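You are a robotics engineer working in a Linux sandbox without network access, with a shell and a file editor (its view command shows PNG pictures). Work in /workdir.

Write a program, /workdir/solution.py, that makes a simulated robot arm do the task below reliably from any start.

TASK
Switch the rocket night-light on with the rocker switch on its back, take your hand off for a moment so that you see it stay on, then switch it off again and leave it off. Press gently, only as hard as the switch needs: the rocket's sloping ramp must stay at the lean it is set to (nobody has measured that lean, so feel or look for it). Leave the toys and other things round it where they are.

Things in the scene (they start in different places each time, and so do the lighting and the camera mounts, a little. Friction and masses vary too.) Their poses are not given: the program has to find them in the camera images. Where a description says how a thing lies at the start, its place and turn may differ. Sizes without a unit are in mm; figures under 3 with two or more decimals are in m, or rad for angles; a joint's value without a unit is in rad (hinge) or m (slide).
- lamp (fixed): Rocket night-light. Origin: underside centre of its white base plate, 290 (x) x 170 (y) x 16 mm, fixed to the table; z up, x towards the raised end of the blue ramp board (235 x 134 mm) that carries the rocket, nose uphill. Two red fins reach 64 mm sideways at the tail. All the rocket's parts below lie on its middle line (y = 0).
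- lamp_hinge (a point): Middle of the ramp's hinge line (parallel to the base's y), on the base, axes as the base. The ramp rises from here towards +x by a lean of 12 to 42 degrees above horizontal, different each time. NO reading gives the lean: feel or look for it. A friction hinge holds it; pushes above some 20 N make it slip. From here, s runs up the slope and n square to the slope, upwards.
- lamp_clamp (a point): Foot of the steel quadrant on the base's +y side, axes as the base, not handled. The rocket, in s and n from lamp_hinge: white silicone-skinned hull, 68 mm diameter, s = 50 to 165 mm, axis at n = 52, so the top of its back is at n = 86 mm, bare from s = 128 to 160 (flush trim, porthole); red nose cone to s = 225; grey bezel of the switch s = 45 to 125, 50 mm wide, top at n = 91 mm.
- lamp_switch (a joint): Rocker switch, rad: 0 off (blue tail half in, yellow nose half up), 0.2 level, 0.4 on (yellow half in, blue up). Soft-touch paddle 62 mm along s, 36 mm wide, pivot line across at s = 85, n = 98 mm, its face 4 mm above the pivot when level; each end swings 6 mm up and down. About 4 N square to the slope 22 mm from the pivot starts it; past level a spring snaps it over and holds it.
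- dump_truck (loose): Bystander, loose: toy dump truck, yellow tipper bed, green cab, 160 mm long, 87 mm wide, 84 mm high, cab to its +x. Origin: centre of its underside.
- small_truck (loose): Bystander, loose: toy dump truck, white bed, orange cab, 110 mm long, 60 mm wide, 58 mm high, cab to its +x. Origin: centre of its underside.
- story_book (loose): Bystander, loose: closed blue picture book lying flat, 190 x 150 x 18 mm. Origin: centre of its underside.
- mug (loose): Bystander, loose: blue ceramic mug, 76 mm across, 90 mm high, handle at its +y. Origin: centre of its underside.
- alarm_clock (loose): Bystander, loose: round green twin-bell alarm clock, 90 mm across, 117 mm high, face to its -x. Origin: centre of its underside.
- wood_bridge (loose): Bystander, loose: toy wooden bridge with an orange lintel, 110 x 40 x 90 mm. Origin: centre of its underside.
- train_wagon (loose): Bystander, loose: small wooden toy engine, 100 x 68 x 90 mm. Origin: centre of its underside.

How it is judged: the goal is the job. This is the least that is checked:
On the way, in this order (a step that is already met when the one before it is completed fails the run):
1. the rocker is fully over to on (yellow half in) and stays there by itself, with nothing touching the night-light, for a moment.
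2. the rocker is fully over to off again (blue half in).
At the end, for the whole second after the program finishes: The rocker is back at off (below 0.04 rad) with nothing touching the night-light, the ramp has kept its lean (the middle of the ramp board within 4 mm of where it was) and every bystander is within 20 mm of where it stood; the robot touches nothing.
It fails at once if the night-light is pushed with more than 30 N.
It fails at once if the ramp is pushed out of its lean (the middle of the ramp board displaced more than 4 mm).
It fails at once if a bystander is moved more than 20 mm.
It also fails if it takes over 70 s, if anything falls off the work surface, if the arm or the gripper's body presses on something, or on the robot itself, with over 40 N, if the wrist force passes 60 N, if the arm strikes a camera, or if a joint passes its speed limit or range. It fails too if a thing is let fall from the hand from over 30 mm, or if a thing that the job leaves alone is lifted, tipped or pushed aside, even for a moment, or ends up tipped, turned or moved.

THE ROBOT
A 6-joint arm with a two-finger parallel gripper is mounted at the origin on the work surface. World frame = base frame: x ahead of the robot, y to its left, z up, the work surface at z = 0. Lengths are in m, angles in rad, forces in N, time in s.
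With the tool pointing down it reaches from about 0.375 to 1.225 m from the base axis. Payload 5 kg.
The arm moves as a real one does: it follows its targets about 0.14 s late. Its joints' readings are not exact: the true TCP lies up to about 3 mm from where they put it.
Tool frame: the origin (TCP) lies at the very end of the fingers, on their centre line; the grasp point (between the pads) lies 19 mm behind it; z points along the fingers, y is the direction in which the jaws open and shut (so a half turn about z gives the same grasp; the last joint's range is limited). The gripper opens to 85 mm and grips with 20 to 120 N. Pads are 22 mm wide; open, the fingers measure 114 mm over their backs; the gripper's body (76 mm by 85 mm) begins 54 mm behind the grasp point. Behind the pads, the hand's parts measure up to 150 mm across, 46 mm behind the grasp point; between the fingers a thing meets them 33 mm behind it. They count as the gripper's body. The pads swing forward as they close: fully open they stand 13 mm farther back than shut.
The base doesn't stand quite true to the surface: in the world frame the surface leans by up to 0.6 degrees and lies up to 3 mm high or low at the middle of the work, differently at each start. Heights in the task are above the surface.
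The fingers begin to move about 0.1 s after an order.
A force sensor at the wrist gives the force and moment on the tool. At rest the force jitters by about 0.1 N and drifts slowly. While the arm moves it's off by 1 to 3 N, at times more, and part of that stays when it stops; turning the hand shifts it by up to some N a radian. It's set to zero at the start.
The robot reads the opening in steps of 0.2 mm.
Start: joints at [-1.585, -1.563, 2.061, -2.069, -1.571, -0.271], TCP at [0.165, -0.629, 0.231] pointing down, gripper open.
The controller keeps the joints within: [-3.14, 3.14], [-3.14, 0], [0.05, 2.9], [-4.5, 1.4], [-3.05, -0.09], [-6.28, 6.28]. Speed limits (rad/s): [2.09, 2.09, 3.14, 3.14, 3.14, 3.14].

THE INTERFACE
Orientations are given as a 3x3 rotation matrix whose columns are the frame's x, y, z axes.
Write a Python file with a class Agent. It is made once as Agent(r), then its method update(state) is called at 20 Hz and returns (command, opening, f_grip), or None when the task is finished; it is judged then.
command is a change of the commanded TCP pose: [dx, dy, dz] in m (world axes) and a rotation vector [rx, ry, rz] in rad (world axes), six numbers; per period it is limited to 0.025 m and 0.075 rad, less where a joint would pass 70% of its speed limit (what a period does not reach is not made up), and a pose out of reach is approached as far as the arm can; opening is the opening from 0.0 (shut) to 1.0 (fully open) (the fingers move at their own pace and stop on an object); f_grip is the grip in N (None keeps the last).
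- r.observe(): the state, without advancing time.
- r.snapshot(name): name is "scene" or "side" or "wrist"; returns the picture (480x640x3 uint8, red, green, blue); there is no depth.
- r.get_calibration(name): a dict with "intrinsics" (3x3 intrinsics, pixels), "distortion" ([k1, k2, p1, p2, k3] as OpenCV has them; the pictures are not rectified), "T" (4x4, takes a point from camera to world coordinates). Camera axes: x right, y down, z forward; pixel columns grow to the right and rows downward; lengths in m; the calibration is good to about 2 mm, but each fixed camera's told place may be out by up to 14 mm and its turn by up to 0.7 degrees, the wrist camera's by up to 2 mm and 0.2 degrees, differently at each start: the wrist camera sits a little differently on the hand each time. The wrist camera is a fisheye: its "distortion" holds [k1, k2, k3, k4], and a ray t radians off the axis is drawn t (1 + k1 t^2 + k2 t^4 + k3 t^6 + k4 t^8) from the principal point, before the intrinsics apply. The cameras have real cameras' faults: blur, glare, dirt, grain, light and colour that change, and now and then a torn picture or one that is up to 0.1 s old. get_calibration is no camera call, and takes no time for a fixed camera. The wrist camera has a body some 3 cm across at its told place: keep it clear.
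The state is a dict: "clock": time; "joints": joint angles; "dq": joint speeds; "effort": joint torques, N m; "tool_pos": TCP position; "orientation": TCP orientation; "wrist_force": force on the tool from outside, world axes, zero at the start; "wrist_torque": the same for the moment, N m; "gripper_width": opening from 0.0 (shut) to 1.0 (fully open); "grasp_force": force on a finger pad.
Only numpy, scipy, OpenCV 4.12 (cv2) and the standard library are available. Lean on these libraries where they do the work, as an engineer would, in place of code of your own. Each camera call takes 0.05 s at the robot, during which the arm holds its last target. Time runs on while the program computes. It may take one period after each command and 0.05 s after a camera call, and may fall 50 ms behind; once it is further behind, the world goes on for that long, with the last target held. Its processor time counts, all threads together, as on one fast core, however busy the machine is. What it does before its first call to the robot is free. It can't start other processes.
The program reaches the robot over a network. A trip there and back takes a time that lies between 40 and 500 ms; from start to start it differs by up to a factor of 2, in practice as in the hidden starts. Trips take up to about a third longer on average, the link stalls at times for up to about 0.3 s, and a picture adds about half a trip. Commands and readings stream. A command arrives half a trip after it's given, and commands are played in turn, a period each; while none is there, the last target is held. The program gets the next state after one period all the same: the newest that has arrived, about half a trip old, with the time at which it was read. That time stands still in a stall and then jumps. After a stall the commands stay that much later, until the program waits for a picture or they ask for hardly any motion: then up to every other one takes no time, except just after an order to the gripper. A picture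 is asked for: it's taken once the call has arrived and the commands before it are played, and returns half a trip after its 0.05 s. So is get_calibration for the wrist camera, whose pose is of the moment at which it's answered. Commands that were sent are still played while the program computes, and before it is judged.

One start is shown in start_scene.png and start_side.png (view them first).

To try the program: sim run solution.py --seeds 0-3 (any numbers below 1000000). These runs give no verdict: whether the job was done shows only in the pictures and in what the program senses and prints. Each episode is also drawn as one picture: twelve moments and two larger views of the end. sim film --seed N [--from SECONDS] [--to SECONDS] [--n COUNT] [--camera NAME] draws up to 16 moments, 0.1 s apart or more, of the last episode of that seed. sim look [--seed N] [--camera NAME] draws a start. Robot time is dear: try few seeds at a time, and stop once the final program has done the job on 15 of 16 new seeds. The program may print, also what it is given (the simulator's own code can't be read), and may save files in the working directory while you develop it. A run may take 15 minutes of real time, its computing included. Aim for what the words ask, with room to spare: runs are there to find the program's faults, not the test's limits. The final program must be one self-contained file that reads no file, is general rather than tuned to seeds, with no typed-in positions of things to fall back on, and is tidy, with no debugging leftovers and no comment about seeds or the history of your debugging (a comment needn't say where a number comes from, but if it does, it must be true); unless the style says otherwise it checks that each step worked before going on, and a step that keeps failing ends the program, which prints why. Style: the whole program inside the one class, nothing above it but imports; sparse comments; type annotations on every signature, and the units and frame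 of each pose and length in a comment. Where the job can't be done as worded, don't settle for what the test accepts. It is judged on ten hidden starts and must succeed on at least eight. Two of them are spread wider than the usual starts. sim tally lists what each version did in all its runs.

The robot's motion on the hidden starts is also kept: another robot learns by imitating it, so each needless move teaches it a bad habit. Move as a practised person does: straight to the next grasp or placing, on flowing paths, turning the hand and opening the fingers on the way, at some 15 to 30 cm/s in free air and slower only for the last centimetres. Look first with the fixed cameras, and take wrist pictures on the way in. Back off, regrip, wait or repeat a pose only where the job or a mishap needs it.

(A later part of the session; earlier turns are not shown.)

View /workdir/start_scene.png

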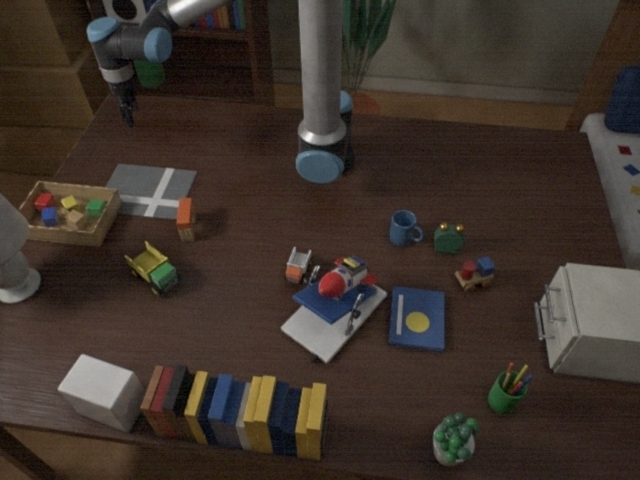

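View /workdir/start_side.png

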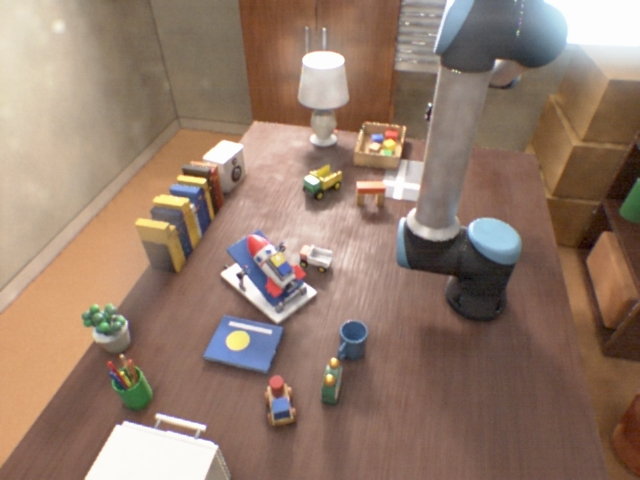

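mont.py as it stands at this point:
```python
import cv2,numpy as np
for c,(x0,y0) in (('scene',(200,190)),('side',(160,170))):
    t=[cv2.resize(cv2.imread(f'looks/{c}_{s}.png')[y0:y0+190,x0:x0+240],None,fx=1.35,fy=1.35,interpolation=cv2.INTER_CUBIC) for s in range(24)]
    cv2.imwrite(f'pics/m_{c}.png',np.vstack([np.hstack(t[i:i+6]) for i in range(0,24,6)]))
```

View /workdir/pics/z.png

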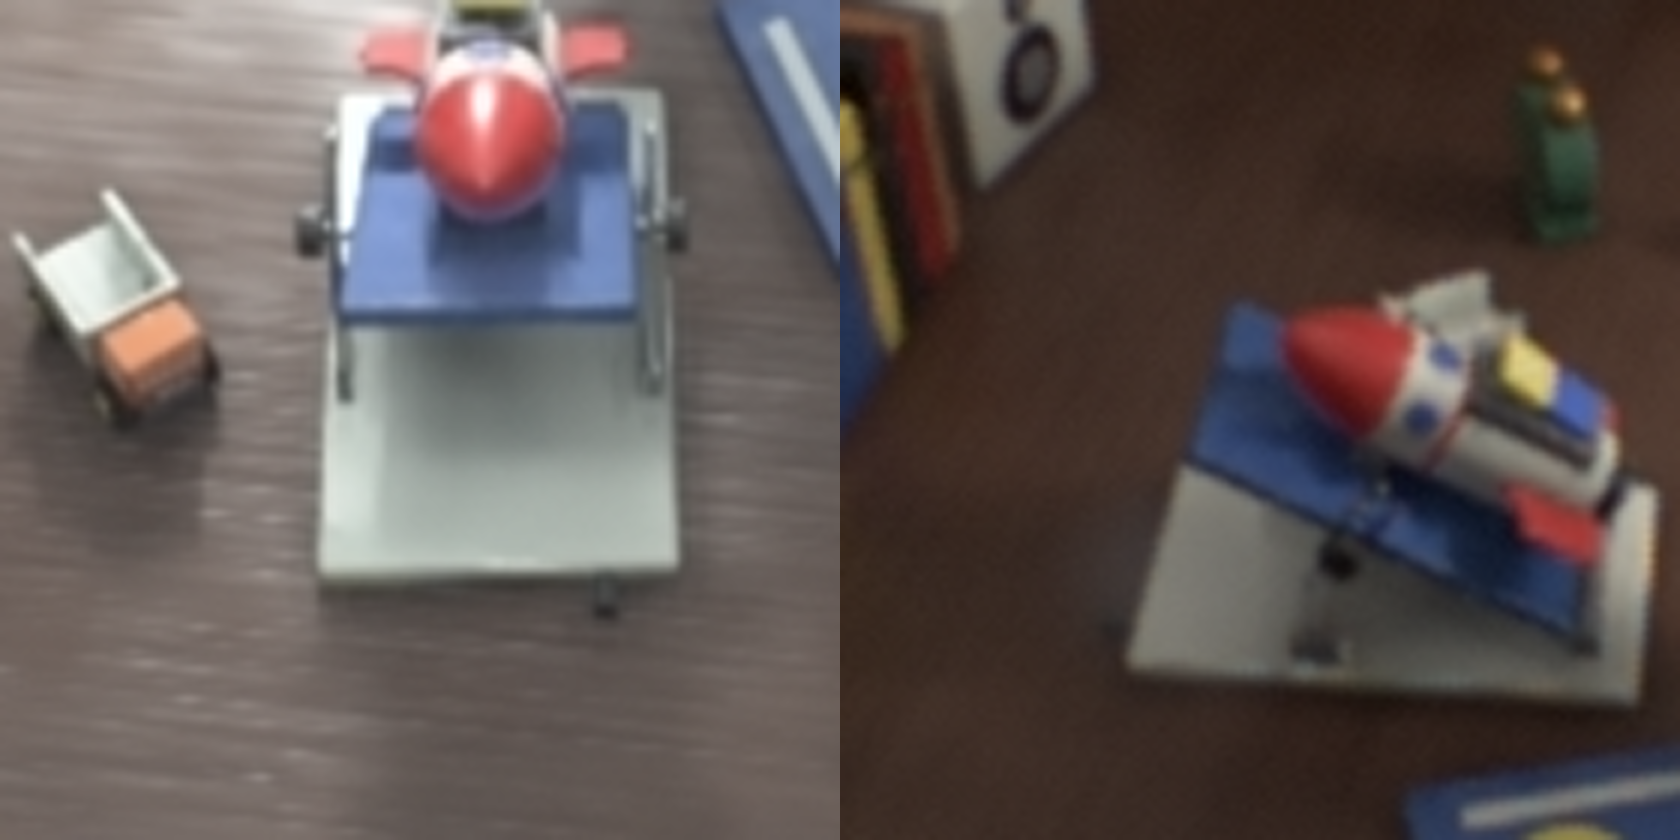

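```bash
cd /workdir; cat > tri.py <<'E'
import cv2,numpy as np,pickle
np.set_printoptions(precision=4,suppress=True)
d=pickle.load(open('data/g0.pkl','rb'))
def ray(c,u,v):
    k=d[c+'_cal'];p=cv2.undistortPoints(np.array([[[u,v]]],float),k['intrinsics'],k['distortion'])[0,0]
    r=k['T'][:3,:3]@np.r_[p,1];return k['T'][:3,3],r/np.linalg.norm(r)
S=lambda u,v:ray('scene',210+u/6-.42,230+v/6-.42); D=lambda u,v:ray('side',210+(u-840)/6-.42,160+v/6-.42)
def tri(*rs):
    A=sum(np.eye(3)-np.outer(r,r) for o,r in rs);b=sum((np.eye(3)-np.outer(r,r))@o for o,r in rs);return np.linalg.solve(A,b)
for n,a,b in [('plate+x+y',(680,565),(1128,660)),('plate-x+y',(660,92),(1642,692)),('board+y',(640,305),(1188,455)),('board-y',(340,305),(1235,303)),('nose',(485,185),(1283,345)),('yel',(492,0),(1528,368))]:
    print(n,tri(S(*a),D(*b)))
def fk(q):
    dd=[.1807,0,0,.17415,.11985,.11655];a=[0,-.6127,-.57155,0,0,0];al=[np.pi/2,0,0,np.pi/2,-np.pi/2,0];T=np.eye(4)
    for i in range(6):
        c,s=np.cos(q[i]),np.sin(q[i]);ca,sa=np.cos(al[i]),np.sin(al[i])
        T=T@np.array([[c,-s*ca,s*sa,a[i]*c],[s,c*ca,-c*sa,a[i]*s],[0,sa,ca,dd[i]],[0,0,0,1]])
    return T
print(fk(d['st']['joints']),d['st']['tool_pos'])
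E
python3 tri.py
```

```text
plate+x+y [0.7222 0.07   0.0027]
plate-x+y [0.4337 0.0271 0.0019]
board+y [0.6794 0.0462 0.1482]
board-y [ 0.6956 -0.0862  0.147 ]
nose [ 0.6446 -0.0261  0.1757]
yel [ 0.5169 -0.0458  0.1619]
[[ 0.9672  0.254   0.     -0.1652]
 [ 0.254  -0.9672  0.0001  0.629 ]
 [ 0.     -0.0001 -1.      0.4039]
 [ 0.      0.      0.      1.    ]] [ 0.1651 -0.6287  0.2313]
```

```bash
cd /workdir; cat > survey.py <<'E'
import numpy as np, pickle
from scipy.spatial.transform import Rotation as Ro
class Agent:
    def __init__(s, r):
        s.r=r; s.st=r.observe(); s.p=s.st['tool_pos'].copy(); s.R=s.st['orientation'].copy(); s.g=s.run(); s.out=[]
    def update(s, st):
        s.st=st; c=next(s.g,None)
        return None if c is None else (c,0.0,40)
    def move(s,p,yaw,tilt,roll=0):
        R=Ro.from_euler('ZYX',[yaw,-tilt,roll],degrees=True).as_matrix()@np.diag([1,-1,-1.]); p=np.array(p)
        rv=Ro.from_matrix(R@s.R.T).as_rotvec(); d=p-s.p
        n=int(20*max(np.linalg.norm(d)/.2,np.linalg.norm(rv)/.6,.5)); u=np.linspace(0,1,n+1); u=np.diff(u*u*(3-2*u))
        for k in u: yield np.r_[d*k,rv*k]
        s.p=p;s.R=R
        for i in range(8): yield np.zeros(6)
        s.out.append((s.r.snapshot('wrist'),s.r.get_calibration('wrist'),s.st)); print(s.st['tool_pos']-p, s.st['wrist_force'], s.st['joints'])
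    def run(s):
        yield from s.move([.52,-.22,.26],70,0)
        yield from s.move([.45,-.055,.23],8,11)
        yield from s.move([.42,-.06,.28],8,11)
        yield from s.move([.60,-.03,.27],8,0)
        yield from s.move([.54,.06,.20],98,0,0)
        yield from s.move([.48,-.05,.24],170,0,0)
        pickle.dump(s.out,open('/workdir/data/survey.pkl','wb'))
E
sim run survey.py --seeds 1; python3 -c "
import pickle,cv2,numpy as np
o=pickle.load(open('data/survey.pkl','rb'));t=[x[0][...,::-1] for x in o]
cv2.imwrite('pics/z.png',np.vstack([np.hstack(t[:3]),np.hstack(t[3:])]))"
```

View /workdir/pics/z.png

```text
seed 1: ran (16.7 s)
  peaks (forces smoothed over 0.04 s; joint_speed as a share of its limit): {'wrist_N': 1.72, 'joint_speed': 0.38}
  printed:
    [-2.24932688e-06 -7.47711826e-07 -1.22245317e-06] [-1.57599931  4.24687968  0.01775506] [-0.71351523 -1.73981359  2.16458528 -1.99556869 -1.57079232 -1.93520895]
    [ 2.99126372e-06 -5.12531094e-06 -2.38924274e-05] [0.50938609 3.22364789 0.37654143] [-0.60719047 -2.0490575   2.45895773 -2.1223083  -1.44081663 -0.73771315]
    [ 3.80202162e-05 -1.72870438e-05 -1.51238141e-07] [0.41487864 3.04523537 0.65449321] [-0.67079279 -2.16757697  2.41415359 -1.95067191 -1.43210286 -0.80112212]
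    [-3.23569749e-05  3.34407265e-06 -2.80449259e-05] [ 0.65042805  3.16076802 -0.37006922] [-0.34384003 -1.68115545  2.09639894 -1.98603769 -1.57075795 -0.48350978]
    [-1.24112185e-06  8.06942547e-07 -1.00385354e-06] [-2.31448711  3.76211213  0.43303958] [-0.21533888 -1.72309753  2.27001937 -2.1177124  -1.57079235 -1.92568833]
    [3.07968417e-06 1.96071972e-06 2.19494496e-06] [-3.49350333  1.31582054  0.10130496] [-0.47264264 -1.887497    2.30890171 -1.99221115 -1.57079526 -3.43958681]
seed 1 drawn, picture: /workdir/pics/film_3_1.png
1 run
```

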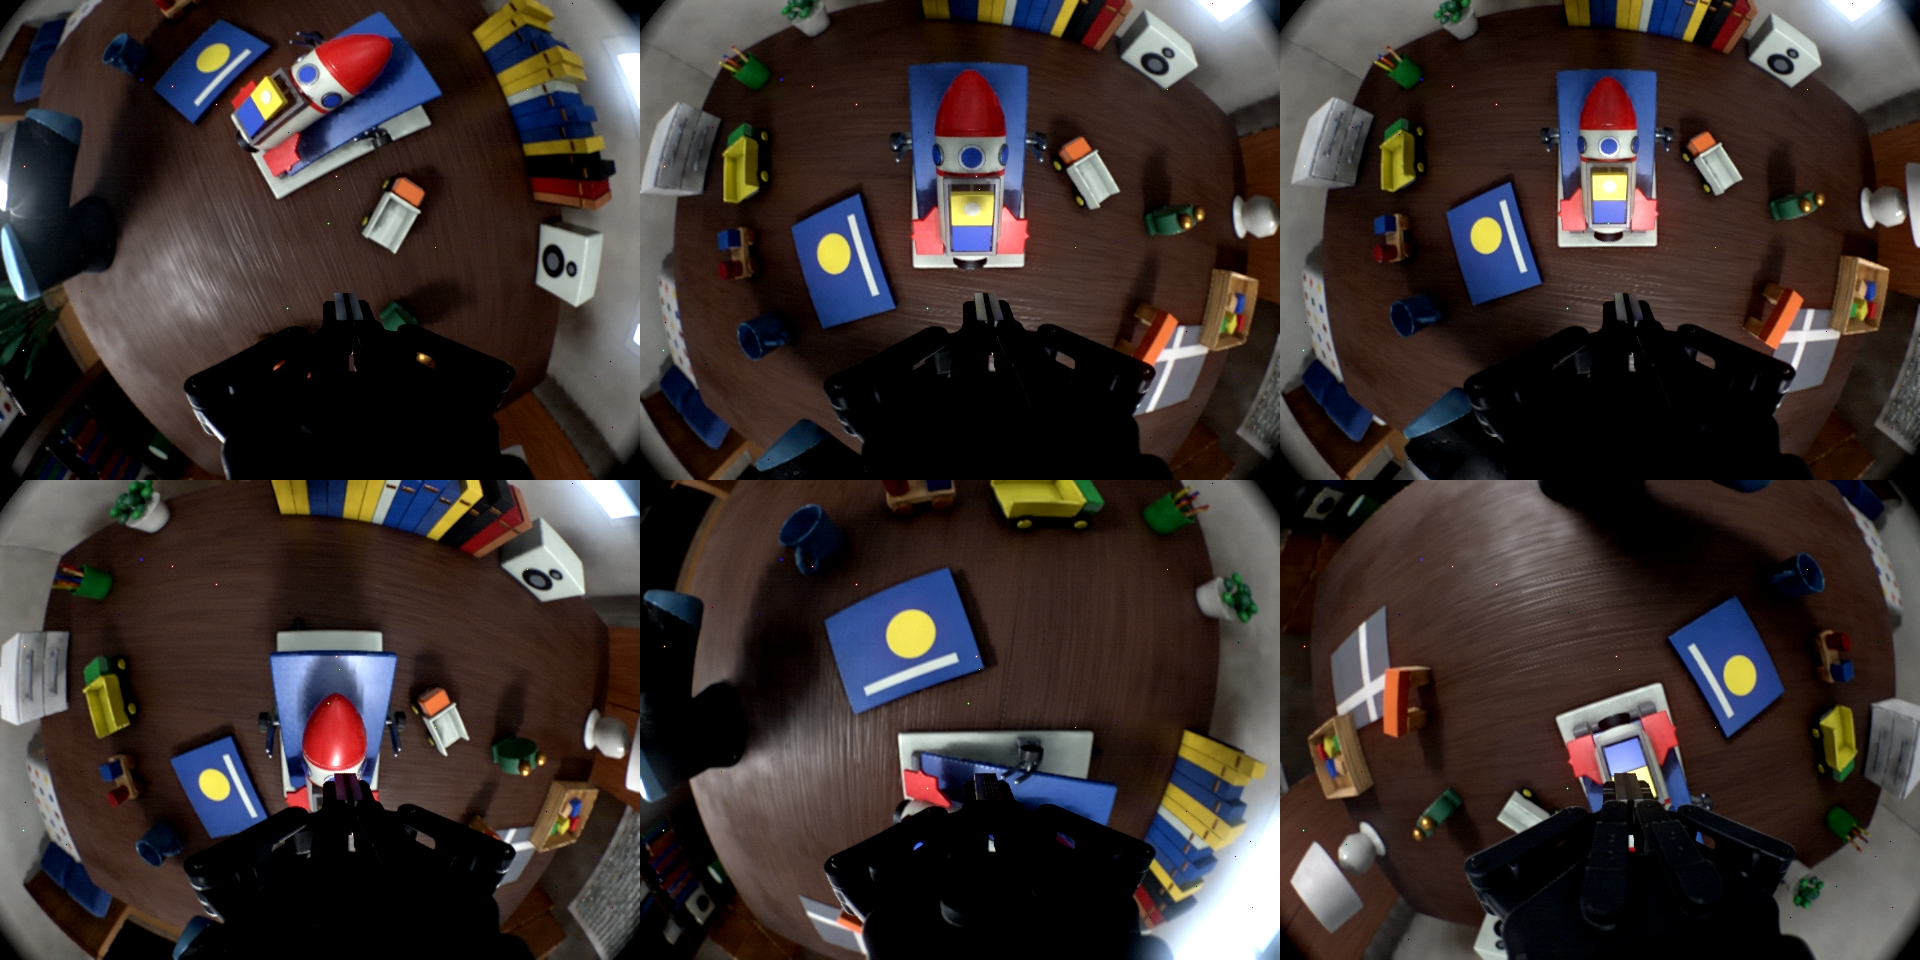

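```bash
cd /workdir; python3 -c "
import pickle,cv2,numpy as np
o=pickle.load(open('data/survey.pkl','rb'));t=[x[0][...,::-1] for x in o]
f=lambda i,x,y:cv2.resize(t[i][y:y+240,x:x+240],None,fx=4,fy=4,interpolation=cv2.INTER_CUBIC)
cv2.imwrite('pics/z.png',np.hstack([f(0,220,0),f(1,210,50)]))
cv2.imwrite('pics/z2.png',np.hstack([f(4,250,200),f(5,230,150)]))"
```

View /workdir/pics/z.png

View /workdir/pics/z2.png

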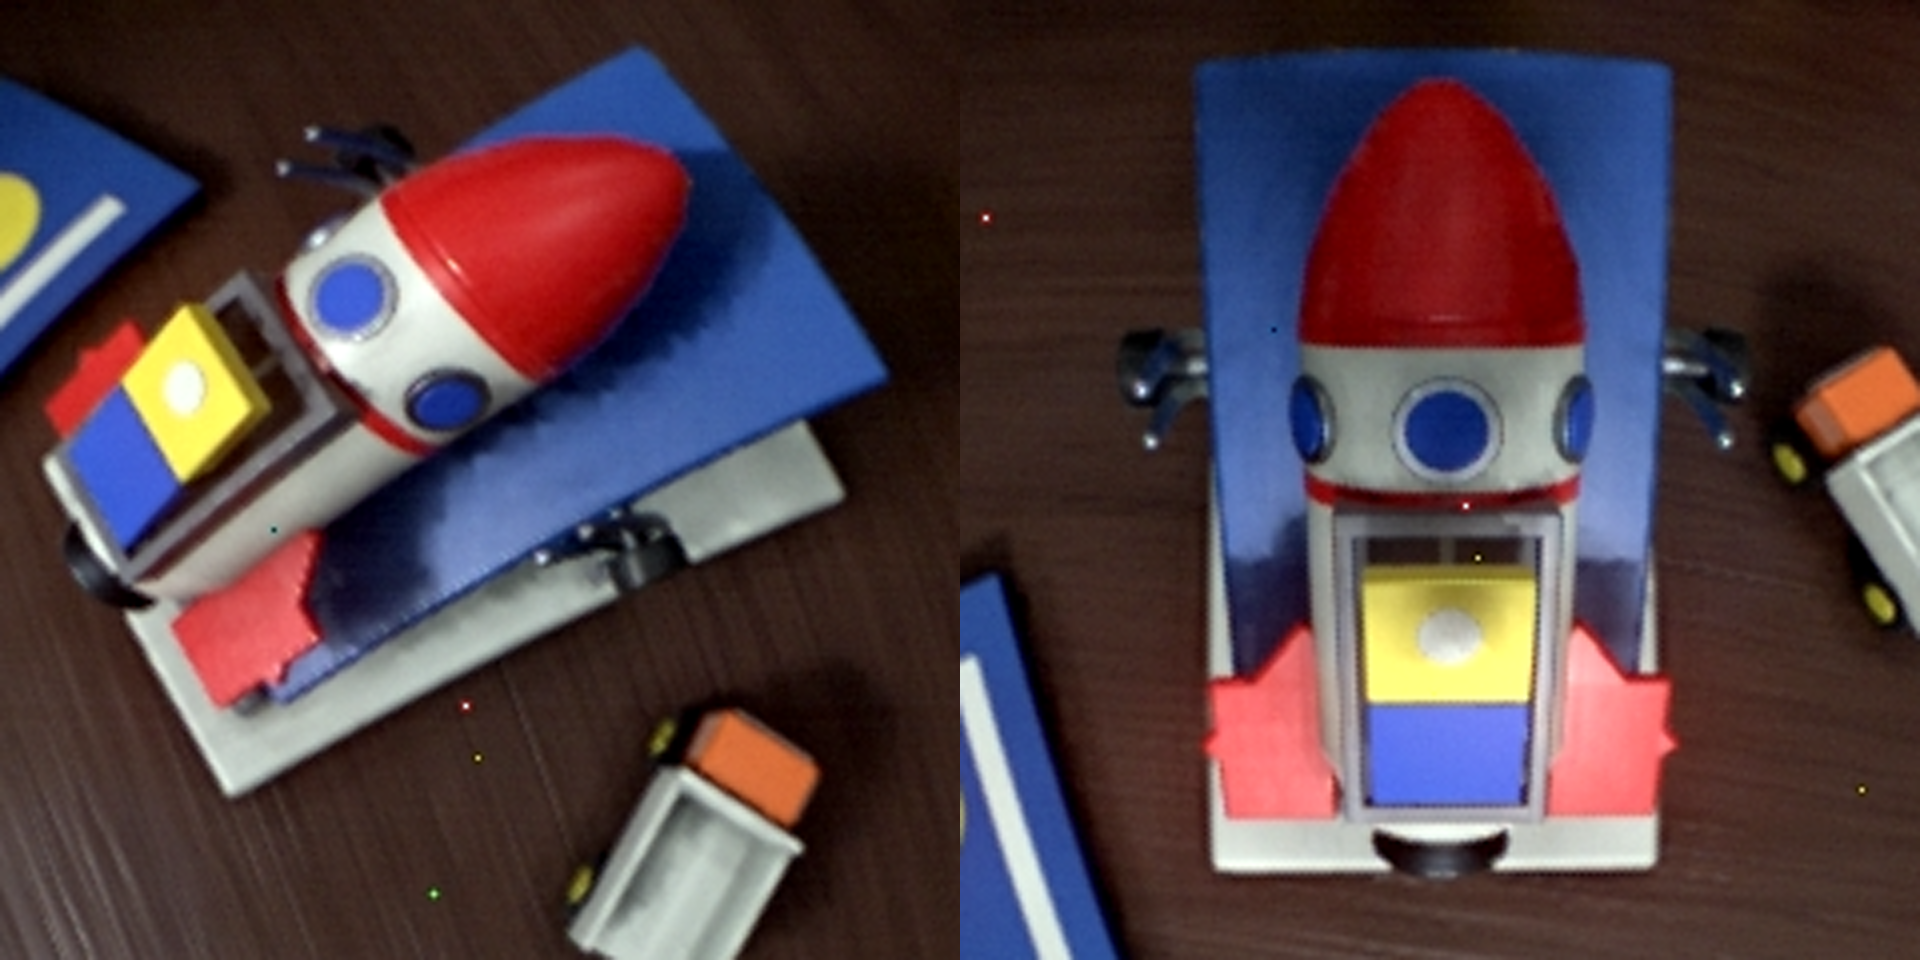

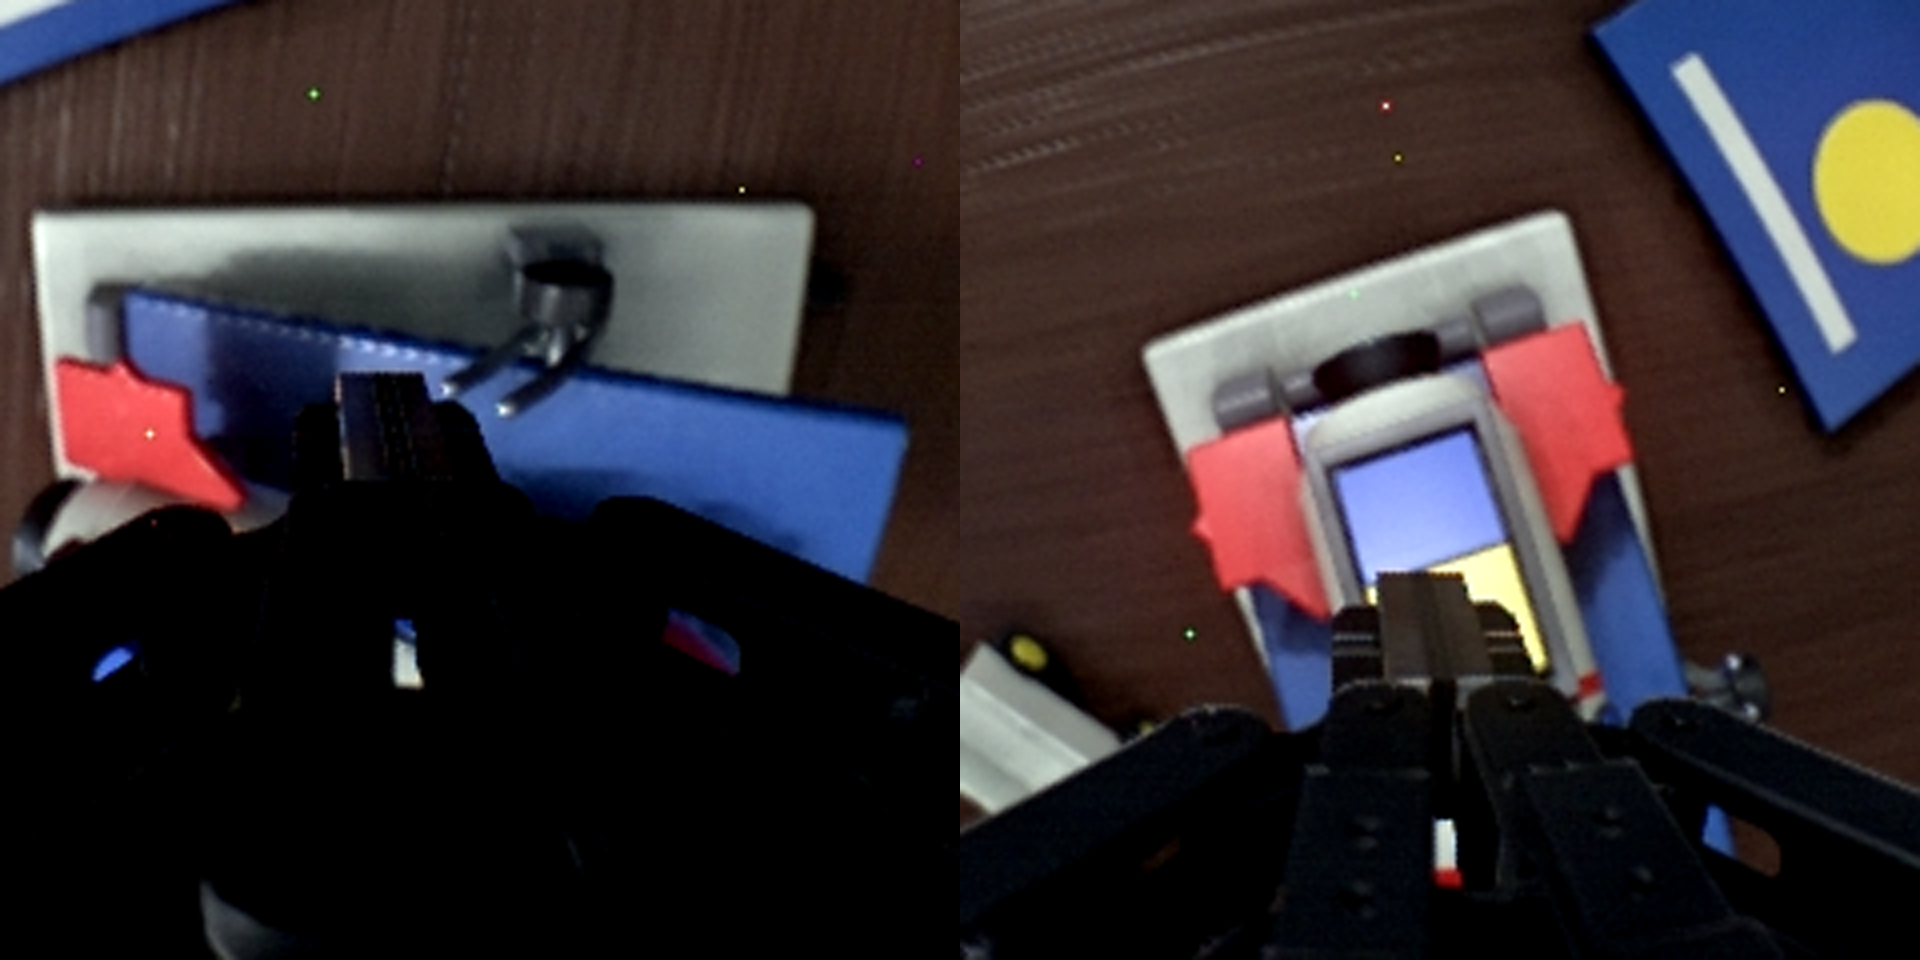

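```bash
cd /workdir; cat > tri2.py <<'E'
import cv2,numpy as np,pickle
from scipy.optimize import least_squares
np.set_printoptions(precision=1,suppress=True)
o=pickle.load(open('data/survey.pkl','rb'))
off={0:(220,0,0),1:(210,50,960),4:(250,200,0),5:(230,150,960)}
def px(i,u,v): x,y,k=off[i]; return np.array([x+(u-k)/4-.375,y+v/4-.375])
def ray(i,u,v):
    k=o[i][1];p=cv2.fisheye.undistortPoints(px(i,u,v)[None,None],k['intrinsics'],k['distortion'])[0,0]
    r=k['T'][:3,:3]@np.r_[p,1];return k['T'][:3,3],r/np.linalg.norm(r)
def tri(rs):
    A=sum(np.eye(3)-np.outer(r,r) for o,r in rs);b=sum((np.eye(3)-np.outer(r,r))@o for o,r in rs);p=np.linalg.solve(A,b)
    return p,max(np.linalg.norm(np.cross(p-o,r)) for o,r in rs)
L={'b+':[(0,638,43),(1,1195,65),(4,908,428)],'b-':[(0,888,377),(1,1672,65)],
'p--':[(0,230,798),(1,1658,870),(5,1142,350)],'p-+':[(1,1213,870),(4,33,213),(5,1564,208)],
'y++':[(0,186,305),(1,1364,580)],'y+-':[(0,255,405),(1,1536,580)],'m+':[(0,120,383),(1,1368,703),(5,1508,544)],'m-':[(0,182,483),(1,1530,703)],
'u+':[(0,62,450),(1,1372,805),(5,1472,430)],'u-':[(0,122,548),(1,1524,805),(5,1334,472)],'port':[(0,351,296),(1,1447,431)],'dot':[(0,185,388),(1,1449,636)],
'fin-t':[(0,215,707),(1,1655,815),(5,1188,450)],'fin+t':[(1,1226,817),(4,55,360),(5,1585,322)],'fin-f':[(0,320,632),(1,1670,680),(5,1225,590)],'fin-tip':[(0,320,530),(1,1580,625),(5,1325,620)],
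'bz+-':[(0,345,402),(1,1562,515)],'bz++':[(0,243,272),(1,1335,515)],'bz--':[(0,125,580),(1,1545,822),(5,1305,455)]}
P={k:tri([ray(*a) for a in v]) for k,v in L.items()}
def frame(x):
    c,s=np.cos(x[3]),np.sin(x[3]);Rz=np.array([[c,-s,0],[s,c,0],[0,0,1]]);c,s=np.cos(x[4]),np.sin(x[4]);return Rz,Rz@np.array([[c,0,-s],[0,1,0],[s,0,c]])
def pad(a,y): return [85+a*np.cos(.2)-4*np.sin(.2),y,98+a*np.sin(.2)+4*np.cos(.2)]
M={'y++':pad(31,18),'y+-':pad(31,-18),'m+':pad(0,18),'m-':pad(0,-18),'u+':pad(-31,18),'u-':pad(-31,-18),'bz+-':[125,-25,91],'bz++':[125,25,91],'bz--':[45,-25,91]}
f=lambda x:np.concatenate([(P[k][0]*1e3-x[:3])@frame(x)[1]-M[k] for k in M]+[[((P['b+'][0]+P['b-'][0])*500-x[:3])@frame(x)[1][:,1]]])
x=least_squares(f,[480,-50,30,.14,.5]).x;print(x[:3],np.degrees(x[3:]))
for k,(p,e) in P.items(): print(k,p*1e3,'ramp',(p*1e3-x[:3])@frame(x)[1],'base',(p*1e3-x[:3])@frame(x)[0],round(e*1e3,1))
for a in [(4,812,205),(0,845,493)]:
    c,r=ray(*a);z=P['p--'][0][2];p=c+r*(z-c[2])/r[2];print((p*1e3-x[:3])@frame(x)[0])
for a in [(4,125,292),(0,275,700)]:
    c,r=ray(*a);R=frame(x)[1];c=(c*1e3-x[:3])@R;r=r@R;y=67 if a[0]==4 else -67;print(c+r*(y-c[1])/r[1])
E
python3 tri2.py
```

```text
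[471.2 -47.4  38.4] [ 8.7 25.9]
b+ [676.   50.5 160.9] ramp [248.9  65.8  15.4] base [217.2  65.8 122.5] 1.9
b- [696.3 -80.9 159.3] ramp [248.4 -67.2  13.8] base [217.4 -67.2 120.8] 1.0
p-- [ 461.4 -134.4   19.7] ramp [-28.8 -84.5  -6.9] base [-22.9 -84.5 -18.7] 1.7
p-+ [437.5  32.8  15. ] ramp [-29.4  84.4 -11.8] base [-21.3  84.4 -23.4] 1.1
y++ [522.6 -21.5 184.2] ramp [112.8  17.9 107.3] base [ 54.7  17.9 145.8] 1.1
y+- [528.2 -55.9 184.5] ramp [113.3 -17.  107.5] base [ 55.  -17.  146.1] 0.5
m+ [499.5 -25.8 168.3] ramp [ 84.8  17.1 103.2] base [ 31.2  17.1 129.9] 2.0
m- [504.3 -60.3 164.2] ramp [ 82.5 -17.7  99.8] base [ 30.7 -17.7 125.8] 0.6
u+ [476.2 -28.8 150.1] ramp [55.7 17.6 97.1] base [  7.7  17.6 111.7] 1.9
u- [481.6 -64.3 148.4] ramp [ 54.9 -18.2  95.6] base [  7.7 -18.2 110. ] 1.1
port [558.8 -33.7 180.3] ramp [141.7   0.3  89. ] base [ 88.6   0.3 141.9] 0.7
dot [514.6 -40.3 176.1] ramp [ 99.6   0.5 104.7] base [ 43.9   0.5 137.7] 1.0
fin-t [ 482.4 -109.1   99.9] ramp [ 28.4 -62.7  54.5] base [  1.7 -62.7  61.4] 1.4
fin+t [465.5  15.6  97.2] ramp [29.2 63.2 51.2] base [ 3.9 63.2 58.8] 1.2
fin-f [ 520.6 -103.   120.4] ramp [ 72.1 -62.4  56.1] base [ 40.4 -62.4  81.9] 0.7
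fin-tip [531.  -75.4 127.5] ramp [ 88.2 -36.7  56.2] base [ 54.8 -36.7  89.1] 1.4
bz+- [546.6 -60.2 175.4] ramp [125.1 -24.   91.6] base [ 72.6 -24.  137. ] 0.8
bz++ [538.  -12.4 174.4] ramp [123.5  24.5  91.3] base [ 71.3  24.5 136. ] 1.0
bz-- [478.  -71.  141.3] ramp [ 47.7 -24.4  91.2] base [  3.1 -24.4 102.8] 1.1
[265.   85.4 -18.7]
[262.3 -85.2 -18.7]
[21.6 67.   4. ]
[ 25.2 -67.   18.2]
```

```bash
cd /workdir; python3 -c "
import pickle,numpy as np
np.set_printoptions(precision=4,suppress=True)
o=pickle.load(open('data/survey.pkl','rb'))
for f in ('g0','g1'):
    d=pickle.load(open('data/%s.pkl'%f,'rb'));o.append((0,d['wrist_cal'],d['st']))
for im,k,st in o:
    T=np.eye(4);T[:3,:3]=st['orientation'];T[:3,3]=st['tool_pos'];M=np.linalg.inv(T)@k['T'];print(M[:3,3],M[:3,2],M[:3,0])
"
cat > solution.py <<'E'
from collections.abc import Callable, Generator
from typing import Any

import cv2
import numpy as np
from scipy.optimize import least_squares
from scipy.spatial.transform import Rotation


class Agent:
    """Switches the rocket night-light on and off again with the tip of the shut fingers.

    Lengths are in m, angles in rad, forces in N, times in s.
    lamp pose: (x, y, z) of the plate's origin in the world, its yaw about world z, the ramp's lean.
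    ramp frame: (s, y, n) from the middle of the hinge line.
    view: a picture resampled to an ideal pinhole camera that is aimed at the lamp.
    """

    HINGE = np.array([-0.120, 0.0, 0.034])  # m, plate frame, measured in wrist pictures
    PIVOT = np.array([0.085, 0.0, 0.098])  # m, ramp frame
    NOSE = np.array([0.188, 0.0, 0.052])  # m, ramp frame, middle of the nose cone
    MIDDLE = np.array([0.110, 0.0, 0.030])  # m, ramp frame, where views are aimed
    OFF, LEVEL, ON = 0.0, 0.2, 0.4  # rad, rocker
    LEANS = np.radians([12.0, 42.0])

    TABLE, WHITE, BLUE, RED, YELLOW, GREY = range(6)
    # Nominal (redness, blueness, yellowness, whiteness) of each paint.
    PAINTS = np.array([[0, 0, 0, 0], [0, 0, 0, 1], [0, 1, 0, 0], [1, 0, 0, 0],
                       [0, 0, 1, 0.2], [0, 0, 0, 0.2]], np.float32)

    def build_model(self) -> dict[str, tuple[int, np.ndarray]]:
        """Convex parts as (paint, vertices in m): plate in its own frame, paddle about PIVOT, rest in the ramp frame."""

        def box(xs: tuple, ys: tuple, zs: tuple) -> np.ndarray:
            return np.array([(x, y, z) for x in xs for y in ys for z in zs]) / 1000

        def turned(*profile: tuple[float, float]) -> np.ndarray:
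            return np.array([(s, r * c, 52 + r * d) for s, r in profile for c, d in circle]) / 1000

        circle = [(np.cos(a), np.sin(a)) for a in np.linspace(0, 2 * np.pi, 28, endpoint=False)]
        return {
            "plate": (self.WHITE, box((-145, 145), (-85, 85), (2, 16))),
            "board": (self.BLUE, box((10, 245), (-67, 67), (2, 10))),
            "left fin": (self.RED, box((30, 72), (30, 62), (50, 54))),
            "right fin": (self.RED, box((30, 72), (-62, -30), (50, 54))),
            "hull": (self.WHITE, turned((40, 27), (50, 34), (161, 34))),
            "nose": (self.RED, turned((161, 34.5), (175, 33), (190, 28), (205, 20), (218, 10), (225, 2))),
            "porthole": (self.BLUE, np.array([(143 + 8 * c, 8 * d, 88) for c, d in circle]) / 1000),
            "bezel": (self.GREY, box((45, 125), (-25, 25), (78, 91))),
            "yellow": (self.YELLOW, box((0, 31), (-18, 18), (0, 4))),
            "blue": (self.BLUE, box((-31, 0), (-18, 18), (0, 4))),
        }

    @staticmethod
    def frame(origin: np.ndarray, yaw: float, rise: float) -> np.ndarray:
        """4x4 pose at origin (m) whose x axis heads along yaw and rises by rise (rad)."""
        c, s, cr, sr = np.cos(yaw), np.sin(yaw), np.cos(rise), np.sin(rise)
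        return np.array([[c * cr, -s, -c * sr, origin[0]], [s * cr, c, -s * sr, origin[1]],
                         [sr, 0, cr, origin[2]], [0, 0, 0, 1]])

    @staticmethod
    def apply(transform: np.ndarray, points: np.ndarray) -> np.ndarray:
        return points @ transform[:3, :3].T + transform[:3, 3]

    def ramp_frame(self, lamp: np.ndarray) -> np.ndarray:
        """Ramp frame to world, m."""
        return self.frame(lamp[:3], lamp[3], 0.0) @ self.frame(self.HINGE, 0.0, lamp[4])

    def part_frames(self, lamp: np.ndarray, rocker: float) -> dict[str, np.ndarray]:
        """Each part's frame to world, m."""
        ramp = self.ramp_frame(lamp)
        paddle = ramp @ self.frame(self.PIVOT, 0.0, self.LEVEL - rocker)
        own = {"plate": self.frame(lamp[:3], lamp[3], 0.0), "yellow": paddle, "blue": paddle}
        return {name: own.get(name, ramp) for name in self.model}

    @staticmethod
    def colour_features(picture: np.ndarray) -> np.ndarray:
        """Redness, blueness, yellowness and whiteness, each about 0 to 1 whatever the exposure."""
        rgb = picture.astype(np.float32)
        red, green, blue = cv2.split(rgb)
        least = np.minimum(np.minimum(red, green), blue)
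        white = np.percentile(least[::2, ::2], 97) + 1
        level = np.maximum(np.maximum(red, green), blue) + 0.1 * white
        features = cv2.merge([(red - green - np.abs(green - blue)) / level * 1.6,
                              (blue - red) / level * 2.0,
                              (2 * green - red - blue - 0.3 * np.abs(red - green)) / level * 1.6,
                              least / white])
        return np.clip(features, 0, 1)

    def make_view(self, picture: np.ndarray, camera: dict, aim: np.ndarray, pitch: float, size: int) -> dict:
        """View of size x size pixels, centred on aim (m, world), where a pixel spans pitch (m)."""
        ahead = np.linalg.solve(camera["T"], np.append(aim, 1))[:3]
        turn = Rotation.align_vectors([[0, 0, 1]], [ahead])[0].as_matrix()
        focal = np.linalg.norm(ahead) / pitch
        pinhole = np.array([[focal, 0, (size - 1) / 2], [0, focal, (size - 1) / 2], [0, 0, 1]])
        lens = cv2.fisheye if len(camera["distortion"]) == 4 else cv2
        maps = lens.initUndistortRectifyMap(camera["intrinsics"], camera["distortion"], turn, pinhole,
                                            (size, size), cv2.CV_32FC1)
        blur = max(0.6, 0.45 * camera["intrinsics"][0, 0] / focal)
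        patch = cv2.remap(cv2.GaussianBlur(picture, (0, 0), blur), *maps, cv2.INTER_LINEAR,
                          borderMode=cv2.BORDER_REPLICATE)
        return {"features": self.colour_features(patch), "eye": camera["T"][:3, 3], "pitch": pitch,
                "matrix": pinhole @ turn @ np.linalg.inv(camera["T"])[:3]}

    def project(self, view: dict, transform: np.ndarray, points: np.ndarray) -> np.ndarray:
        """View pixels of points (m) given in the frame that transform takes to the world."""
        rays = self.apply(view["matrix"] @ transform, points)
        return rays[:, :2] / rays[:, 2:]

    def render(self, view: dict, lamp: np.ndarray, rocker: float) -> tuple[np.ndarray, dict[str, np.ndarray]]:
        """The paint of every view pixel, and the vertices (m, part frame) round each part's outline."""
        frames = self.part_frames(lamp, rocker)
        order = list(self.model)
        eye_s = (view["eye"] - frames["hull"][:3, 3]) @ frames["hull"][:3, 0]
        if eye_s < self.model["nose"][1][0, 0]:
            order[4:6] = "nose", "hull"
        if eye_s > self.PIVOT[0]:
            order[-2:] = "blue", "yellow"
        paints = np.zeros(view["features"].shape[:2], np.uint8)
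        outlines = {}
        for name in order:
            paint, vertices = self.model[name]
            pixels = self.project(view, frames[name], vertices).astype(np.float32)
            rim = cv2.convexHull(pixels, returnPoints=False)[:, 0]
            cv2.fillConvexPoly(paints, np.int32(pixels[rim] * 16), paint, shift=4)
            outlines[name] = vertices[rim]
        return paints, outlines

    def match(self, view: dict, lamp: np.ndarray, reach: float) -> tuple[float, np.ndarray]:
        """Slides the lamp pose over the table by up to reach (m); returns the best correlation and pose."""
        margin = round(reach / view["pitch"])
        template = self.PAINTS[self.render(view, lamp, self.OFF)[0][margin:-margin, margin:-margin]]
        scores = cv2.matchTemplate(view["features"], template, cv2.TM_CCOEFF_NORMED)
        _, score, _, corner = cv2.minMaxLoc(scores)
        middle = self.apply(self.ramp_frame(lamp), self.MIDDLE)
        pixel = self.project(view, np.eye(4), middle[None])[0] + corner - margin
        ray = np.linalg.solve(view["matrix"][:, :3], np.append(pixel, 1))
        moved = view["eye"] + ray * (middle[2] - view["eye"][2]) / ray[2]
        return score, lamp + np.r_[moved - middle, 0, 0]

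    def find_edges(self, view: dict, lamp: np.ndarray, rocker: float, reach: int) -> dict[str, tuple]:
        """Per part: visible outline points (m, part frame), their normals and the pixels where the edge is seen."""
        paints, outlines = self.render(view, lamp, rocker)
        frames = self.part_frames(lamp, rocker)
        steps = np.arange(-reach - 1, reach + 1.1, 0.5)
        edges = {}
        for name, rim in outlines.items():
            rim = np.vstack([rim, rim[:1]])
            sides = np.diff(self.project(view, frames[name], rim), axis=0)
            along = np.append(0, np.cumsum(np.hypot(*sides.T)))
            at = np.arange(1.0, along[-1], 3.0)
            points = np.column_stack([np.interp(at, along, axis) for axis in rim.T])
            normals = sides[np.searchsorted(along, at) - 1, ::-1] * (1, -1)
            normals /= np.hypot(*normals.T)[:, None]
            pixels = self.project(view, frames[name], points)
            lines = np.float32(pixels[:, None] + steps[:, None] * normals[:, None])
            across = cv2.remap(paints, np.float32(pixels[:, None] + [[-1.5], [2.0]] * normals[:, None]),
                               None, cv2.INTER_NEAREST)
            change = self.PAINTS[across[:, 0]] - self.PAINTS[across[:, 1]]
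            change /= np.linalg.norm(change, axis=1, keepdims=True) + 1e-6
            profile = np.einsum("ijk,ik->ij", cv2.remap(view["features"], lines, None, cv2.INTER_LINEAR), change)
            slope = (profile[:, :-4] - profile[:, 4:]) * (1 - 0.4 * (steps[2:-2] / reach) ** 2)
            weights = np.maximum(slope - 0.7 * slope.max(1, keepdims=True), 0) + 1e-9
            weights *= np.abs(steps[2:-2] - steps[2:-2][slope.argmax(1), None]) <= 1.5
            offsets = weights @ steps[2:-2] / weights.sum(1)
            keep = (across[:, 0] == self.model[name][0]) & (slope.max(1) > 0.08)
            edges[name] = points[keep], normals[keep], (pixels + offsets[:, None] * normals)[keep]
        return edges

    def edge_errors(self, view: dict, edges: dict[str, tuple], lamp: np.ndarray, rocker: float) -> np.ndarray:
        """Distances (pixels) from the model's outlines to the edges seen."""
        frames = self.part_frames(lamp, rocker)
        return np.concatenate([((self.project(view, frames[name], points) - seen) * normals).sum(1)
                               for name, (points, normals, seen) in edges.items()])

    def refine(self, view: dict, lamp: np.ndarray, reaches: tuple[int, ...], firmness: float) -> tuple[np.ndarray, float]:
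        """Fits the lamp pose to the edges; firmness (pixels per m) ties it to the table. Also returns the share that fit."""
        for reach in reaches:
            edges = self.find_edges(view, lamp, self.OFF, reach)
            fit = least_squares(
                lambda p: np.append(self.edge_errors(view, edges, p, self.OFF), np.full(16, firmness * p[2] / 4)),
                lamp, loss="cauchy", f_scale=reach / 4, x_scale=[1, 1, 1, 8, 8], max_nfev=5)
            lamp = fit.x
        return lamp, float(np.mean(np.abs(fit.fun) < 1))

    def search(self, picture: np.ndarray, camera: dict) -> tuple[float, np.ndarray]:
        """Best (correlation, lamp pose) in a fixed camera's picture, trying the reddest spots as the nose."""
        redness = self.colour_features(cv2.pyrDown(picture))[..., 0]
        spots = cv2.GaussianBlur(redness, (0, 0), 3) - cv2.GaussianBlur(redness, (0, 0), 9)
        eye = camera["T"][:3, 3]
        best = -1.0, np.zeros(5)
        for _ in range(5):
            spot = cv2.minMaxLoc(spots)[3]
            cv2.circle(spots, spot, 8, 0, -1)
            flat = cv2.undistortPoints(2.0 * np.array([[spot]]), camera["intrinsics"], camera["distortion"])
            ray = camera["T"][:3, :3] @ np.append(flat, 1)
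            view = self.make_view(picture, camera, eye + ray * (0.15 - eye[2]) / ray[2], 0.008, 64)
            for lean in np.linspace(*self.LEANS, 7)[1::2]:
                for yaw in np.radians(np.arange(-180, 180, 15)):
                    nose = self.apply(self.ramp_frame(np.array([0, 0, 0, yaw, lean])), self.NOSE)
                    origin = eye + ray * (nose[2] - eye[2]) / ray[2] - nose
                    best = max(best, self.match(view, np.r_[origin, yaw, lean], 0.016), key=lambda b: b[0])
            if best[0] > 0.55:
                break
        view = self.make_view(picture, camera, self.apply(self.ramp_frame(best[1]), self.MIDDLE), 0.003, 160)
        lamp, _ = self.refine(view, best[1], (6, 4, 2), 3000)
        return self.match(view, lamp, 0.003)[0], lamp
E
cat > tv.py <<'E'
import cv2,numpy as np,pickle,time,sys
from solution import Agent
cv2.setNumThreads(1)
np.set_printoptions(precision=3,suppress=True)
A=Agent.__new__(Agent);A.model=A.build_model()
def draw(pic,cam,lamp,pitch,size,rock=0,z=2):
    old=A.colour_features;A.colour_features=lambda p:p
    v=A.make_view(pic,cam,A.apply(A.ramp_frame(lamp),A.MIDDLE),pitch/z,size*z);A.colour_features=old
    im=np.clip(v['features'][...,::-1]*(230/np.percentile(v['features'],98)),0,255).astype(np.uint8);p=A.render(v,lamp,rock)[0]
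    im[(p!=np.roll(p,1,0))|(p!=np.roll(p,1,1))]=(0,255,0);return im
if __name__=='__main__':
  d=pickle.load(open('data/g0.pkl','rb'));T={'scene':[],'side':[]}
  for s in range(24):
    o=[]
    for c in T:
        pic=cv2.imread(f'looks/{c}_{s}.png')[...,::-1].copy();t=time.process_time();sc,l=A.search(pic,d[c+'_cal']);t=time.process_time()-t
        o.append(f'{sc:.2f} {l[:3]} {np.degrees(l[3:]).round()} {t:.2f}s');T[c].append(draw(pic,d[c+'_cal'],l,.003,150))
    print(s,*o,sep=' | ')
  for c,t in T.items(): cv2.imwrite(f'pics/m_{c}.png',np.vstack([np.hstack(t[i:i+6]) for i in range(0,24,6)]))
E
OMP_NUM_THREADS=1 python3 tv.py
```

```text
[ 0.0703 -0.0139 -0.1434] [-0.276   0.0003  0.9612] [-0.0011  1.     -0.0006]
[ 0.0703 -0.0139 -0.1435] [-0.2759  0.0003  0.9612] [-0.0012  1.     -0.0007]
[ 0.0703 -0.0139 -0.1435] [-0.2761  0.0002  0.9611] [-0.0011  1.     -0.0005]
[ 0.0704 -0.0139 -0.1435] [-0.276   0.0003  0.9612] [-0.0011  1.     -0.0007]
[ 0.0703 -0.0139 -0.1434] [-0.276   0.0003  0.9612] [-0.001   1.     -0.0006]
[ 0.0703 -0.0139 -0.1434] [-0.276   0.0003  0.9612] [-0.001   1.     -0.0006]
[ 0.0703 -0.0139 -0.1434] [-0.276   0.0003  0.9612] [-0.0011  1.     -0.0006]
[ 0.0703 -0.0139 -0.1434] [-0.276   0.0003  0.9612] [-0.0011  1.     -0.0006]
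0 | 0.66 [ 0.685 -0.072 -0.   ] [-8. 31.] 1.54s | 0.56 [ 0.682 -0.072 -0.   ] [-11.  35.] 0.68s
1 | 0.37 [ 0.577 -0.034 -0.   ] [ 9. 19.] 2.82s | 0.63 [ 0.586 -0.033  0.   ] [ 6. 26.] 0.65s
2 | 0.56 [ 0.575 -0.105 -0.   ] [-51.  26.] 2.65s | 0.35 [ 0.572 -0.119 -0.   ] [-51.  32.] 3.09s
3 | 0.57 [ 0.648  0.044 -0.   ] [26. 10.] 2.61s | 0.21 [ 0.692  0.013 -0.   ] [50. 10.] 2.61s
4 | 0.65 [ 0.725 -0.035 -0.   ] [-39.  26.] 0.66s | 0.32 [ 0.73  -0.004 -0.   ] [-37.  33.] 2.85s
5 | 0.59 [ 0.695  0.149 -0.   ] [-5.  9.] 2.96s | 0.46 [ 0.688  0.165 -0.   ] [-4. 10.] 2.70s
6 | 0.70 [ 0.658  0.03  -0.   ] [-3. 38.] 0.58s | 0.41 [ 0.656  0.064 -0.   ] [-7. 40.] 2.80s
7 | 0.66 [ 0.696 -0.085 -0.   ] [ 4. 23.] 0.56s | 0.38 [ 0.714 -0.129  0.   ] [ 2. 24.] 2.66s
8 | 0.61 [ 0.683  0.136 -0.   ] [24. 35.] 0.60s | 0.46 [ 0.65   0.135 -0.   ] [22. 36.] 2.94s
9 | 0.60 [ 0.665  0.025 -0.   ] [25. 29.] 2.36s | 0.49 [ 0.65   0.028 -0.   ] [21. 32.] 2.62s
10 | 0.64 [ 0.715 -0.08  -0.   ] [-15.  23.] 0.56s | 0.45 [ 0.317 -0.56   0.   ] [65. 44.] 2.54s
11 | 0.61 [ 0.662 -0.107 -0.   ] [-32.  18.] 0.60s | 0.33 [ 0.682 -0.13   0.   ] [-30.  21.] 2.48s
12 | 0.43 [ 0.594 -0.058 -0.   ] [-12.  12.] 2.15s | 0.52 [ 0.581 -0.106  0.   ] [-12.  14.] 3.09s
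13 | 0.49 [ 0.739 -0.004 -0.   ] [-13.   9.] 2.85s | 0.46 [ 0.312 -0.57  -0.   ] [73. 45.] 2.60s
14 | 0.56 [ 0.622 -0.123 -0.   ] [-7. 27.] 2.71s | 0.44 [ 0.63  -0.097 -0.   ] [-11.  29.] 3.00s
15 | 0.61 [ 0.692  0.165 -0.   ] [-33.  25.] 0.62s | 0.47 [ 0.677  0.16  -0.   ] [-36.  29.] 3.44s
16 | 0.60 [ 0.607  0.057 -0.   ] [ 4. 26.] 2.65s | 0.51 [0.628 0.046 0.   ] [ 4. 26.] 2.66s
17 | 0.64 [ 0.613 -0.122 -0.   ] [-26.  14.] 0.60s | 0.35 [ 0.322 -0.667 -0.   ] [151.  41.] 2.90s
18 | 0.63 [ 0.691  0.113 -0.   ] [-7. 37.] 0.48s | 0.47 [ 0.67   0.105 -0.   ] [-10.  38.] 2.55s
19 | 0.58 [ 0.725 -0.06  -0.   ] [10. 23.] 2.88s | 0.34 [ 0.737 -0.071 -0.   ] [ 6. 25.] 2.91s
20 | 0.64 [ 0.596  0.057 -0.   ] [-8. 19.] 0.62s | 0.41 [0.625 0.043 0.   ] [-10.  21.] 3.10s
21 | 0.58 [ 0.69   0.099 -0.   ] [-22.  26.] 2.52s | 0.41 [ 0.691  0.12  -0.   ] [-27.  29.] 2.88s
22 | 0.64 [ 0.597  0.071 -0.   ] [25. 21.] 0.65s | 0.45 [ 0.586  0.055 -0.   ] [25. 23.] 2.84s
23 | 0.62 [ 0.673  0.158 -0.   ] [-12.  27.] 0.59s | 0.43 [ 0.667  0.116 -0.   ] [-10.  30.] 2.70s
```

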